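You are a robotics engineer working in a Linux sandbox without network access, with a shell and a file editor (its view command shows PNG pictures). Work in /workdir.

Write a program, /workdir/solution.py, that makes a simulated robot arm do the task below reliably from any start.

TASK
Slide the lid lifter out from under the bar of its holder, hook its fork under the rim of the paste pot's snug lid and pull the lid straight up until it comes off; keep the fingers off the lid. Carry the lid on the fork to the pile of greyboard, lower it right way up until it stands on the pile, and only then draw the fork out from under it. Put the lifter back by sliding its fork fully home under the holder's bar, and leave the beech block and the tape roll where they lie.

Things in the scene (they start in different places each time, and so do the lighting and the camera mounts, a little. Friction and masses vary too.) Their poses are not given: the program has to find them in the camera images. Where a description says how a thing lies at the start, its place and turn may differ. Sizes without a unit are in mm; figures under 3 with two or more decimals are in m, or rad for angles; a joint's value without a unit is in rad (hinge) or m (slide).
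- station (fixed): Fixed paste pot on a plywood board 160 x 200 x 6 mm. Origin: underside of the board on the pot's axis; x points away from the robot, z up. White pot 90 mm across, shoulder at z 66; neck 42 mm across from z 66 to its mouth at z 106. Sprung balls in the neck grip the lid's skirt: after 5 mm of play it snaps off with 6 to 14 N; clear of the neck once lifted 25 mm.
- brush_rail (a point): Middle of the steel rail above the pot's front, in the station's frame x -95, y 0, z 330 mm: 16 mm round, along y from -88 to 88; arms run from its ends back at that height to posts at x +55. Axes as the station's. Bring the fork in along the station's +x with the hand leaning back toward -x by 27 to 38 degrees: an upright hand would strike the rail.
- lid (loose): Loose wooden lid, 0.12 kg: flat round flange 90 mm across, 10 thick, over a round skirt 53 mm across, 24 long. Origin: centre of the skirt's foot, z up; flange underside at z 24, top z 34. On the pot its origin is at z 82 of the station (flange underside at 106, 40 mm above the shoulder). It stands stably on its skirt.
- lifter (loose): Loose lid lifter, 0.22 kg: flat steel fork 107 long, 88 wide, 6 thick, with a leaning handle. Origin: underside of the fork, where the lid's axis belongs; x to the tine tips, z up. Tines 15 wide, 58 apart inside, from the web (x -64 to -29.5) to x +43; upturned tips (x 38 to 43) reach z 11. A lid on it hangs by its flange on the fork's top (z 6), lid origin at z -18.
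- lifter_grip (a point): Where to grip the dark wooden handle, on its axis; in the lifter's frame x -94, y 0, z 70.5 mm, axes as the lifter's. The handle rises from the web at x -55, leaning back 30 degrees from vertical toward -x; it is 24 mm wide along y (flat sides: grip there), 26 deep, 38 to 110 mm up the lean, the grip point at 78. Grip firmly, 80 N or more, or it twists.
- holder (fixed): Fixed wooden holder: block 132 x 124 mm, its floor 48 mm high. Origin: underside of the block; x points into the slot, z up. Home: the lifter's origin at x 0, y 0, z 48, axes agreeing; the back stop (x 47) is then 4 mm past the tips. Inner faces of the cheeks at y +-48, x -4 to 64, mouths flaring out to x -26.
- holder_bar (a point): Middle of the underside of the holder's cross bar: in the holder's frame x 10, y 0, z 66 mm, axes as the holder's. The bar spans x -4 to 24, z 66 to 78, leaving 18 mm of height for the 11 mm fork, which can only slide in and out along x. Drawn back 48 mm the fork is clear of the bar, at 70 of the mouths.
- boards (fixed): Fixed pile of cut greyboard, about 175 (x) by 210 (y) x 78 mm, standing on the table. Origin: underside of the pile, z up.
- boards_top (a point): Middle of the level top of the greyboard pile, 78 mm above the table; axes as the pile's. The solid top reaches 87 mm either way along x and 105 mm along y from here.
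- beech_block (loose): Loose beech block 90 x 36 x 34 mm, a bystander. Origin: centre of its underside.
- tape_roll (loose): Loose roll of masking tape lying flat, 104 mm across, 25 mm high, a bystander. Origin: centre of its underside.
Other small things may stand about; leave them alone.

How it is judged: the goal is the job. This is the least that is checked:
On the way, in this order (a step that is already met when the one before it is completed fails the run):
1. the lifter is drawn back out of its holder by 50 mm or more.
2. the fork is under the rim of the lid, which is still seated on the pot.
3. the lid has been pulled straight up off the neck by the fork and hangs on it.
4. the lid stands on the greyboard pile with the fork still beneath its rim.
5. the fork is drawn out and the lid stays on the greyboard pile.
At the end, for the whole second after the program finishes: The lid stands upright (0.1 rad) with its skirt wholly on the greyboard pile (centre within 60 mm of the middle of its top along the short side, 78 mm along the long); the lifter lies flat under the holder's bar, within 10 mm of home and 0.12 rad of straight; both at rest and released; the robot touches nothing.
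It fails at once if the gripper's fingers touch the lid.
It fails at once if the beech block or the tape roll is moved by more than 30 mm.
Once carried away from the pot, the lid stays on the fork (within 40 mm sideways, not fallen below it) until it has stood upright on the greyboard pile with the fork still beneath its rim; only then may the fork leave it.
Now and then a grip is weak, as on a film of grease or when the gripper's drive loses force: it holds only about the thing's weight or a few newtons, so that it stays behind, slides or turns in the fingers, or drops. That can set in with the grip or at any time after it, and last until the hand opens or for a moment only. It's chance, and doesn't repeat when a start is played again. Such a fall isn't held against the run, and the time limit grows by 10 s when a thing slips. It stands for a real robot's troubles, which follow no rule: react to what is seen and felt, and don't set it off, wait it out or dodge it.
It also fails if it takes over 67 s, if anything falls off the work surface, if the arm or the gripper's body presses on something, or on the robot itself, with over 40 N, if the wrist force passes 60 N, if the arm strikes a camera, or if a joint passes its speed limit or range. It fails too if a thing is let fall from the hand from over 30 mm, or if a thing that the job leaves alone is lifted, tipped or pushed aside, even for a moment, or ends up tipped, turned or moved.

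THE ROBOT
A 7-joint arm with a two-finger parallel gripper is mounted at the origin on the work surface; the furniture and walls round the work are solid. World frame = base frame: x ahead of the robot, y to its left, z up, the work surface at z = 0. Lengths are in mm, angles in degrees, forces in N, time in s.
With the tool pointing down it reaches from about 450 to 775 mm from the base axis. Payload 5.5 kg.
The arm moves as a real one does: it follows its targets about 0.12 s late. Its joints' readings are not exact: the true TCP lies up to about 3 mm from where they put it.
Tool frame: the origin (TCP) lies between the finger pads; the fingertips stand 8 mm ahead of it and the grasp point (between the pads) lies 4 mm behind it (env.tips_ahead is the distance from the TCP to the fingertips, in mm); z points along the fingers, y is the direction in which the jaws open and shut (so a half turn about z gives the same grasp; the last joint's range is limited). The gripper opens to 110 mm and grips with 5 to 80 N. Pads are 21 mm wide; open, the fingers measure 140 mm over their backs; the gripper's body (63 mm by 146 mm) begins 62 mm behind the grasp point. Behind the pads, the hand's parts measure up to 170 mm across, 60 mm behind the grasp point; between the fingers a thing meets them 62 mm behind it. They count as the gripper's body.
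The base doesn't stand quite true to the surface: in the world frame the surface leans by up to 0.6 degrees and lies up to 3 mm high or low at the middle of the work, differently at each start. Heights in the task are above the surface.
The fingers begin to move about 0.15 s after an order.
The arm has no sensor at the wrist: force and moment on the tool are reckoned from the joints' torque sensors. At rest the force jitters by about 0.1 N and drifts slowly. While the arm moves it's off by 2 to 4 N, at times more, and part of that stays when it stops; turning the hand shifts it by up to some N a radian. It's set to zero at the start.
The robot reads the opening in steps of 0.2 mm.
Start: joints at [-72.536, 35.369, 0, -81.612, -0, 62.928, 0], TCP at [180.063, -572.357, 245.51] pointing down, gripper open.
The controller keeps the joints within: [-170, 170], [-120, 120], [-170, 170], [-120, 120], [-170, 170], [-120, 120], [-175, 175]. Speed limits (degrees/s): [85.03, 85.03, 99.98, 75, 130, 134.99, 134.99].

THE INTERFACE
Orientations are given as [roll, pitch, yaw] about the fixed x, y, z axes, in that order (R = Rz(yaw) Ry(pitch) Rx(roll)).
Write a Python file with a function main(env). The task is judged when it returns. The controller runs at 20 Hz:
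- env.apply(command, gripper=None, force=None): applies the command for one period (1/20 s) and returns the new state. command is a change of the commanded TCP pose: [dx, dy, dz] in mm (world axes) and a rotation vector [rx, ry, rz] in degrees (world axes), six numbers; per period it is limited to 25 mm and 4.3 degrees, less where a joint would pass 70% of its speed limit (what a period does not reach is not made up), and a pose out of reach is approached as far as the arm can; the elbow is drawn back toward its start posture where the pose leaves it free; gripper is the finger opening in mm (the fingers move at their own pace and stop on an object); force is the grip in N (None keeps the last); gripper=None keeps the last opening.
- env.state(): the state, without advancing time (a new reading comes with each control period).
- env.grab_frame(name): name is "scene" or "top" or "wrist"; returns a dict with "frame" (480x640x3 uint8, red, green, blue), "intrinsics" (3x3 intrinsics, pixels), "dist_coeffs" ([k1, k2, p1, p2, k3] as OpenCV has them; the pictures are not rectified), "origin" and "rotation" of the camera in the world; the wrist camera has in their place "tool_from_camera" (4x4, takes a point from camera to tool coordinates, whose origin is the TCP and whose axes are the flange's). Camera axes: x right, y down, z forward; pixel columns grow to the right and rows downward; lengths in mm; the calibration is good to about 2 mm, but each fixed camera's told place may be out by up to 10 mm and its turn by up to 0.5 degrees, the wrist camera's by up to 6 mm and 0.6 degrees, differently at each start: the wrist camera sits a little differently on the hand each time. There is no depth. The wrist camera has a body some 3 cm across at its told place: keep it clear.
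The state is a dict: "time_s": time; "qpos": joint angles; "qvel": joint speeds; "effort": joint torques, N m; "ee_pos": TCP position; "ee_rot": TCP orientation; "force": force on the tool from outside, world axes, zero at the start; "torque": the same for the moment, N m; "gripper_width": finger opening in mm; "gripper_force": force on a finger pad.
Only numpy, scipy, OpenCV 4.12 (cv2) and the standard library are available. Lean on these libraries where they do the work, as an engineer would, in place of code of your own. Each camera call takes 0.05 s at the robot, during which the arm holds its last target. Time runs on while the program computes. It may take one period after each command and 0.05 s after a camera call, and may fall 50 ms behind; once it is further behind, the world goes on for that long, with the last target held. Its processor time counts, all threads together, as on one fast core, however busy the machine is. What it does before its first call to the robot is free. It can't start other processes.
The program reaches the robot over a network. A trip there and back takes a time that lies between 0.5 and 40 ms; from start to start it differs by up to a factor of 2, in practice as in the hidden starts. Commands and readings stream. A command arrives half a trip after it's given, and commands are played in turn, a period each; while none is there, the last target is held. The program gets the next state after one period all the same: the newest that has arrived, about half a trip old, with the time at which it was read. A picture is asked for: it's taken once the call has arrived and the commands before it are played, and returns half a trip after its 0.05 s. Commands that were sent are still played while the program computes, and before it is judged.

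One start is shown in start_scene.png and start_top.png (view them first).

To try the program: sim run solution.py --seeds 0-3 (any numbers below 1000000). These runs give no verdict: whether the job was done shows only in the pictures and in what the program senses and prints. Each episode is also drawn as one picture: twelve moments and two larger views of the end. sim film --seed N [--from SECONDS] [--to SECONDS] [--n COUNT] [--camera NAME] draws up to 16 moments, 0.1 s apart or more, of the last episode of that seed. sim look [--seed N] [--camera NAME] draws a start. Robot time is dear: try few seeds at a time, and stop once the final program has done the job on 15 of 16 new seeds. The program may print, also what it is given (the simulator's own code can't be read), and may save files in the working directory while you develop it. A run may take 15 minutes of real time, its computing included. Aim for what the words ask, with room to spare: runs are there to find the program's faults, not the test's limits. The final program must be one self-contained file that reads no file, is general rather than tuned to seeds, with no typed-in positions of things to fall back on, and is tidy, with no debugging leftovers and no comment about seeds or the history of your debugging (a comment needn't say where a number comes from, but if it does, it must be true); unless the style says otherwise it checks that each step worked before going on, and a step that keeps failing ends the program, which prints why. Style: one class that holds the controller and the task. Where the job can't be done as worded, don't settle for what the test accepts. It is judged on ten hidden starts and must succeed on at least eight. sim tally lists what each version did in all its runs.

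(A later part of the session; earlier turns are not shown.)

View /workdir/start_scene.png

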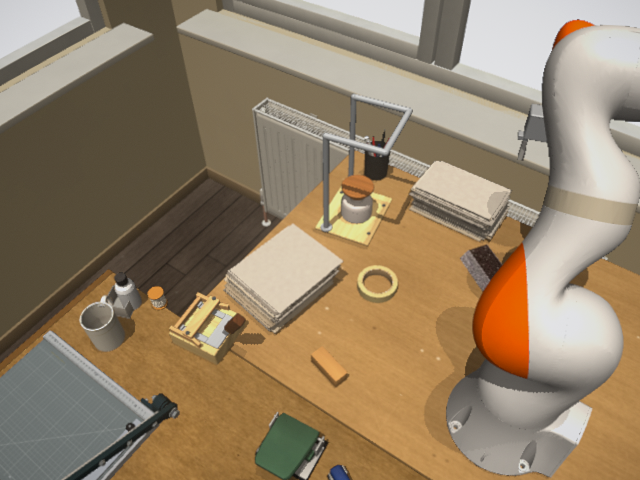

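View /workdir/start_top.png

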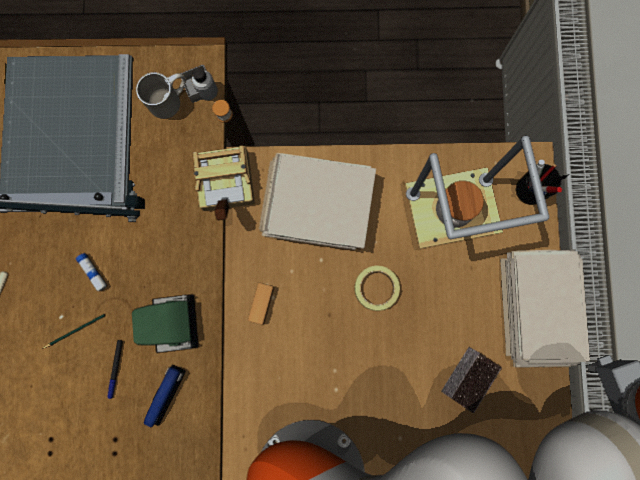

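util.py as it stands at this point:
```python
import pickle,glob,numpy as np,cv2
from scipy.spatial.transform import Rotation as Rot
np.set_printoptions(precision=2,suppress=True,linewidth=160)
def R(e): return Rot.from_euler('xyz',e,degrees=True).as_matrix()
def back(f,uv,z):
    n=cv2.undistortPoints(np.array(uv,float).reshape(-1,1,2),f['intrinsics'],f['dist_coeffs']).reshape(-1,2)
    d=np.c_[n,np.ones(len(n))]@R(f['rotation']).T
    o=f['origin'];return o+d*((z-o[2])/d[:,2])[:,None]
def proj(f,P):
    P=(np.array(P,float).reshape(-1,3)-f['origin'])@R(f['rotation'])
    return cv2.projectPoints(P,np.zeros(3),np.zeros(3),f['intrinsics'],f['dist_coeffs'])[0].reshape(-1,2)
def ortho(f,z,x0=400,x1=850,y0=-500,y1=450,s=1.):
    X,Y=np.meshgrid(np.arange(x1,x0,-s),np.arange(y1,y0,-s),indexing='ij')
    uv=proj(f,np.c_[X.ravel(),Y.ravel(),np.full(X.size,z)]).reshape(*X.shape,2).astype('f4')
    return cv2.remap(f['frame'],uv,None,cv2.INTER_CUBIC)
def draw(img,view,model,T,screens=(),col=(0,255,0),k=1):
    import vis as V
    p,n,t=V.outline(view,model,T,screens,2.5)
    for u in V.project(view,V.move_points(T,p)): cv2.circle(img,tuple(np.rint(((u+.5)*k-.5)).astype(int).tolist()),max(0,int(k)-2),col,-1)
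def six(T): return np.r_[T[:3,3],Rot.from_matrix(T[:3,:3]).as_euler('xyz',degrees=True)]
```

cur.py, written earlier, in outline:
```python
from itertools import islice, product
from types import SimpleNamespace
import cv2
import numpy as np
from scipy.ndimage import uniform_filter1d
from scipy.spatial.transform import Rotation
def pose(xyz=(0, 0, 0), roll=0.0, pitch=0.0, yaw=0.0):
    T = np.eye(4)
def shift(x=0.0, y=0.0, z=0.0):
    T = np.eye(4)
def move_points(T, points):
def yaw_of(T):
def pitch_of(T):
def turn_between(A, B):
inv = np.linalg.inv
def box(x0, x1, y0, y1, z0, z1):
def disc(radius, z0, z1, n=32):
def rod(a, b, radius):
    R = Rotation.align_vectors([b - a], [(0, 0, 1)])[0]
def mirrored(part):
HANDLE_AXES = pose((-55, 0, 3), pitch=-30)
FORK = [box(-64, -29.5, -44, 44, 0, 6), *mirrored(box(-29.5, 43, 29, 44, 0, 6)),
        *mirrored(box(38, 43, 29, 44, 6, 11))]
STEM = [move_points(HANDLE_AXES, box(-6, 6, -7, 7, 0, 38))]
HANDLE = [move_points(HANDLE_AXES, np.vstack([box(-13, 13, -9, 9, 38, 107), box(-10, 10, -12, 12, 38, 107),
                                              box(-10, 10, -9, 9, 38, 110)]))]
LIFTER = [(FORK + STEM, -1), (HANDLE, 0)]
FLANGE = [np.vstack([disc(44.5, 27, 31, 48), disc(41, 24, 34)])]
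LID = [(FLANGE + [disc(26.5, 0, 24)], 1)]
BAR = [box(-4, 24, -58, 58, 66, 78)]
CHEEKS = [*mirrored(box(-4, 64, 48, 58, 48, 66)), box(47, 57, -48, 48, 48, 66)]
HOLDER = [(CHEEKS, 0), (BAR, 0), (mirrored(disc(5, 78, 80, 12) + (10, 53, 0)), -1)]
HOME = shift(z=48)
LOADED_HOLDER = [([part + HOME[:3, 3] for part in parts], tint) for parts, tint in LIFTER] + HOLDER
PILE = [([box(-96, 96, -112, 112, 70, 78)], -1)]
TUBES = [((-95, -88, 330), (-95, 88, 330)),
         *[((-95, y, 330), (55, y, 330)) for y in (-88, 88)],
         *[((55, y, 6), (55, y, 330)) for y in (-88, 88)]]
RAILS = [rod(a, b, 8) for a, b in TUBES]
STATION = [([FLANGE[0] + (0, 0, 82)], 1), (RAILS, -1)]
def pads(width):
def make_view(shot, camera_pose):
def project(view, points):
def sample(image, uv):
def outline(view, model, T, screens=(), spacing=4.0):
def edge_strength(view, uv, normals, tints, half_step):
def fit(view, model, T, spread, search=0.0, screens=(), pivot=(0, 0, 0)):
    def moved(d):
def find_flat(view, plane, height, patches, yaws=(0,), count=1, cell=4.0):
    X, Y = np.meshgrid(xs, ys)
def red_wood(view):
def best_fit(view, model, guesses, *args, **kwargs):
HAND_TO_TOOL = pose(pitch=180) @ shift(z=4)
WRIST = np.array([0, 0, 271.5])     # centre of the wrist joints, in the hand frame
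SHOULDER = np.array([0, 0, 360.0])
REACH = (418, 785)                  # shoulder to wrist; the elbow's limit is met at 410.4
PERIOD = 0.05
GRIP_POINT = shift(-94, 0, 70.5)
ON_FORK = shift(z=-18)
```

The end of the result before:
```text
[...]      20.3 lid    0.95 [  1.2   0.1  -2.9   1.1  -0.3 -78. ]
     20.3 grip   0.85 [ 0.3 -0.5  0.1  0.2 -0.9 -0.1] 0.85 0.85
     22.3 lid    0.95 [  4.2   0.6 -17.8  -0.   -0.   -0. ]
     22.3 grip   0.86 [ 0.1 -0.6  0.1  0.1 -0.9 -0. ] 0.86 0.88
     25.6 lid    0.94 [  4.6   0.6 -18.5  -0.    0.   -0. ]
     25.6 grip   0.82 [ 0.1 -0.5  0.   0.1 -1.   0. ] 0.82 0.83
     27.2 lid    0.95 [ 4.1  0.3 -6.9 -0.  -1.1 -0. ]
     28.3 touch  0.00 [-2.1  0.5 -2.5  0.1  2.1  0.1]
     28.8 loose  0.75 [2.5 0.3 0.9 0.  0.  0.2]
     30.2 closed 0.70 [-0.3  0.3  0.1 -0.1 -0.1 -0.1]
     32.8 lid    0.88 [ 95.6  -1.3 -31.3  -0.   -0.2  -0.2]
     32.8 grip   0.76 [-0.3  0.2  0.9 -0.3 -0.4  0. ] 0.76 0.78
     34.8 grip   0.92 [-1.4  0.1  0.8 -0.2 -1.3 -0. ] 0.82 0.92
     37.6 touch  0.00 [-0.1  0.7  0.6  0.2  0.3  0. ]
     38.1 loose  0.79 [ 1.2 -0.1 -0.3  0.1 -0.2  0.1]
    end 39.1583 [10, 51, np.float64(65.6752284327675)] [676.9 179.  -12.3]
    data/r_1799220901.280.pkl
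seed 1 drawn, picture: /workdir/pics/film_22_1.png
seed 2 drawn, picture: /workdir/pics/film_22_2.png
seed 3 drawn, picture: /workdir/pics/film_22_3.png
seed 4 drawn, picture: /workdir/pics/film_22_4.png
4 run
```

```bash
cd /workdir; cat > t9.py <<'E'
from util import *
import cur as V
ims=[]
for f,ts in (('00.186',(4.7,13.9,16.3,19.7)),('03.782',(5.2,8.9,36.0,20.6))):
  log,shots,notes=pickle.load(open(glob.glob(f'data/r_*{f}.pkl')[0],'rb'))
  for t in ts:
    name,j,cp,m,T=min((n for n in notes if n[0] in('grip','loose')),key=lambda n:abs(shots[n[1]][2]['time_s']-t));k=2.5
    fr=shots[j][1];im=cv2.resize(fr['frame'],None,fx=k,fy=k,interpolation=cv2.INTER_CUBIC);im=(255*(im/255)**.7).astype('u1');v=V.make_view(fr,cp)
    p,n,_=V.outline(v,m,T,(),3)
    for u in V.project(v,V.move_points(T,p)): cv2.circle(im,tuple(np.rint((u+.5)*k-.5).astype(int).tolist()),1,(0,255,0),-1)
    ims.append(im[int(130*k):int(430*k),int(250*k):int(440*k)])
cv2.imwrite('m.png',np.vstack([np.hstack(ims[:4]),np.hstack(ims[4:])])[...,::-1])
log=pickle.load(open(glob.glob('data/r_*05.408.pkl')[0],'rb'))[0]
F=np.array([s['force'] for s in log]);d=np.linalg.norm(F[6:]-F[:-6],axis=1)
for i in np.where(d>7)[0]:print(round(log[i+6]['time_s'],2),F[i+6],log[i+6]['ee_pos'])
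E
python3 t9.py
```

View /workdir/m.png

```text
14.81 [-2.11  4.6  17.68] [510.3  302.31 143.56]
14.86 [-3.6   5.36 27.39] [510.51 302.42 143.39]
14.91 [ 0.66  3.87 14.46] [510.61 302.41 143.52]
14.96 [1.79 4.38 7.53] [510.61 302.34 143.64]
15.11 [1.47 4.02 5.06] [510.46 302.33 143.71]
15.16 [1.38 4.23 5.2 ] [510.45 302.32 143.72]
15.21 [0.49 4.26 1.39] [510.37 302.31 143.64]
22.82 [  0.61   4.29 -10.9 ] [584.89  45.01 172.73]
23.12 [-1.4   5.79 -1.04] [584.93  44.92 181.98]
29.34 [-3.06  6.71  8.81] [511.07 303.05 143.35]
29.39 [-3.44  7.3  15.91] [511.22 303.   143.11]
29.44 [0.06 6.56 8.77] [511.29 302.99 143.2 ]
29.69 [-0.45  6.45  4.29] [511.15 303.03 143.46]
41.17 [-0.92  8.15 16.37] [ 551.89 -265.    110.6 ]
41.48 [1.24 6.06 3.04] [ 551.82 -265.03  111.07]
```

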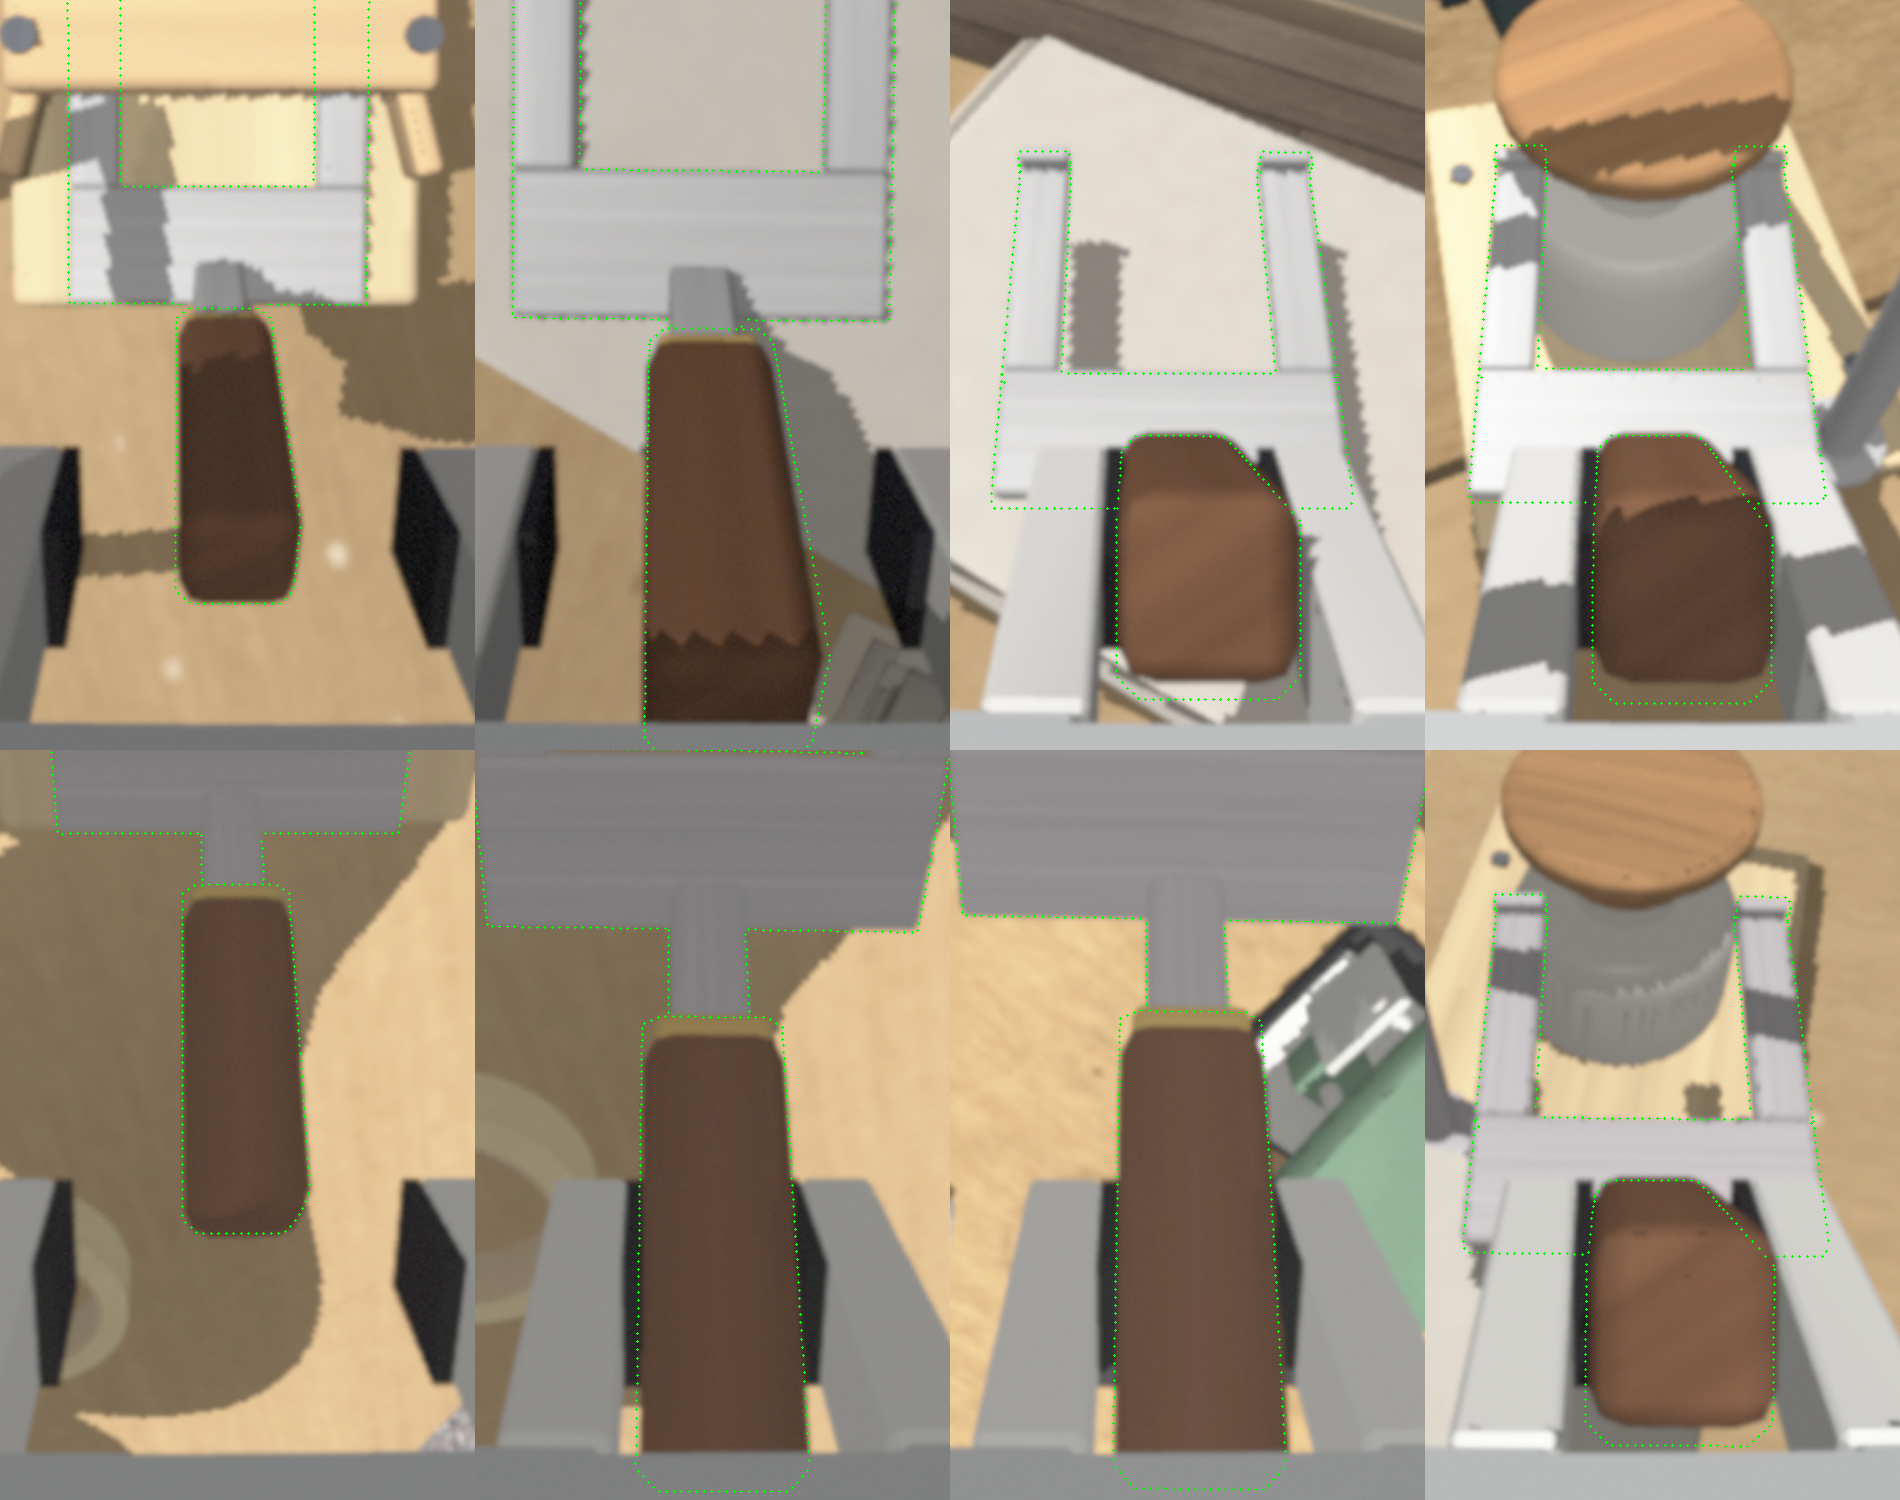

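```bash
cd /workdir; cat > t10.py <<'E'
from util import *
from cur import *
from multiprocessing import Pool
S=[]
for f in sorted(glob.glob('data/r_*'))[1:5]:
  log,shots,notes=pickle.load(open(f,'rb'))
  for name,j,cp,m,T in notes:
    st=shots[j][2];t=st['time_s']
    if name in('loose','closed','grip') and 7.5<t<18 or name=='grip' and t>33:
      hand=pose(st['ee_pos'],*st['ee_rot'])@inv(HAND_TO_TOOL);half=st['gripper_width']/2
      S.append((make_view(shots[j][1],cp),T,[move_points(hand,p) for p in [*mirrored(box(-11, 11, half, half + 17, -12, 62)), box(-33, 33, -85, 85, 60, 100)]]))
def rounded(x,y,z0,z1,r):
    dirs=np.array([d for d in product((-1,0,1),repeat=3) if any(d)],float);dirs/=np.linalg.norm(dirs,axis=1)[:,None]
    return np.array([c+r*d for c in box(r-x,x-r,r-y,y-r,z0+r,z1-r) for d in dirs if (d*(c-(0,0,(z0+z1)/2))>=0).all()])
def model(p):
    x,y,z0,z1,r,ox,e,b=p
    F=[box(-64+e,-29.5-e,-44+e,44-e,b,6-b),*mirrored(box(-31,43-e,29+e,44-e,b,6-b)),*mirrored(box(38,43-e,29+e,44-e,6,11-b))]
    return [(F+STEM,-1),([move_points(HANDLE_AXES,rounded(x,y,z0,z1,r)+(ox,0,0))],0)]
def ev(p):
    M=model(p);return np.mean([fit(v,M,T,(2,1,2,.4,1,.5),0,sc,GRIP_POINT[:3,3])[1] for v,T,sc in S])
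if __name__=='__main__':
  p=np.array([13,12,38,110,4.5,0,0,0.]);best=ev(p);print(len(S),best)
  with Pool(4) as P:
    for it in range(14):
      st=np.array([.5,.4,1.5,1,1,.5,.25,.5])*(1 if it<8 else .5)
      c=[p+s*st*np.eye(8)[i] for i in range(8) for s in(-1,1)];r=P.map(ev,c);k=np.argmax(r)
      if r[k]>best:p,best=c[k],r[k]
      print(p,round(best,3))
E
python3 t10.py
```

```text
27 0.8319508634056813
[ 13.    12.    38.   110.     4.5    0.     0.25   0.  ] 0.885
[ 13.    12.    38.   110.     4.5    0.     0.25   0.5 ] 0.903
[ 13.    11.6   38.   110.     4.5    0.     0.25   0.5 ] 0.912
[ 13.    11.6   38.   110.     4.5    0.5    0.25   0.5 ] 0.919
[ 13.    11.6   38.   110.     4.5    0.5    0.25   0.5 ] 0.919
[ 13.    11.6   38.   110.     4.5    0.5    0.25   0.5 ] 0.919
[ 13.    11.6   38.   110.     4.5    0.5    0.25   0.5 ] 0.919
[ 13.    11.6   38.   110.     4.5    0.5    0.25   0.5 ] 0.919
[ 13.    11.6   38.   110.     4.5    0.75   0.25   0.5 ] 0.92
[ 13.    11.6   38.   110.     4.5    0.75   0.25   0.75] 0.923
[ 13.    11.6   38.75 110.     4.5    0.75   0.25   0.75] 0.924
[ 13.    11.4   38.75 110.     4.5    0.75   0.25   0.75] 0.925
[ 13.    11.4   38.75 110.     4.5    0.75   0.25   0.75] 0.925
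[ 13.    11.4   38.75 110.     4.5    0.75   0.25   0.75] 0.925
```

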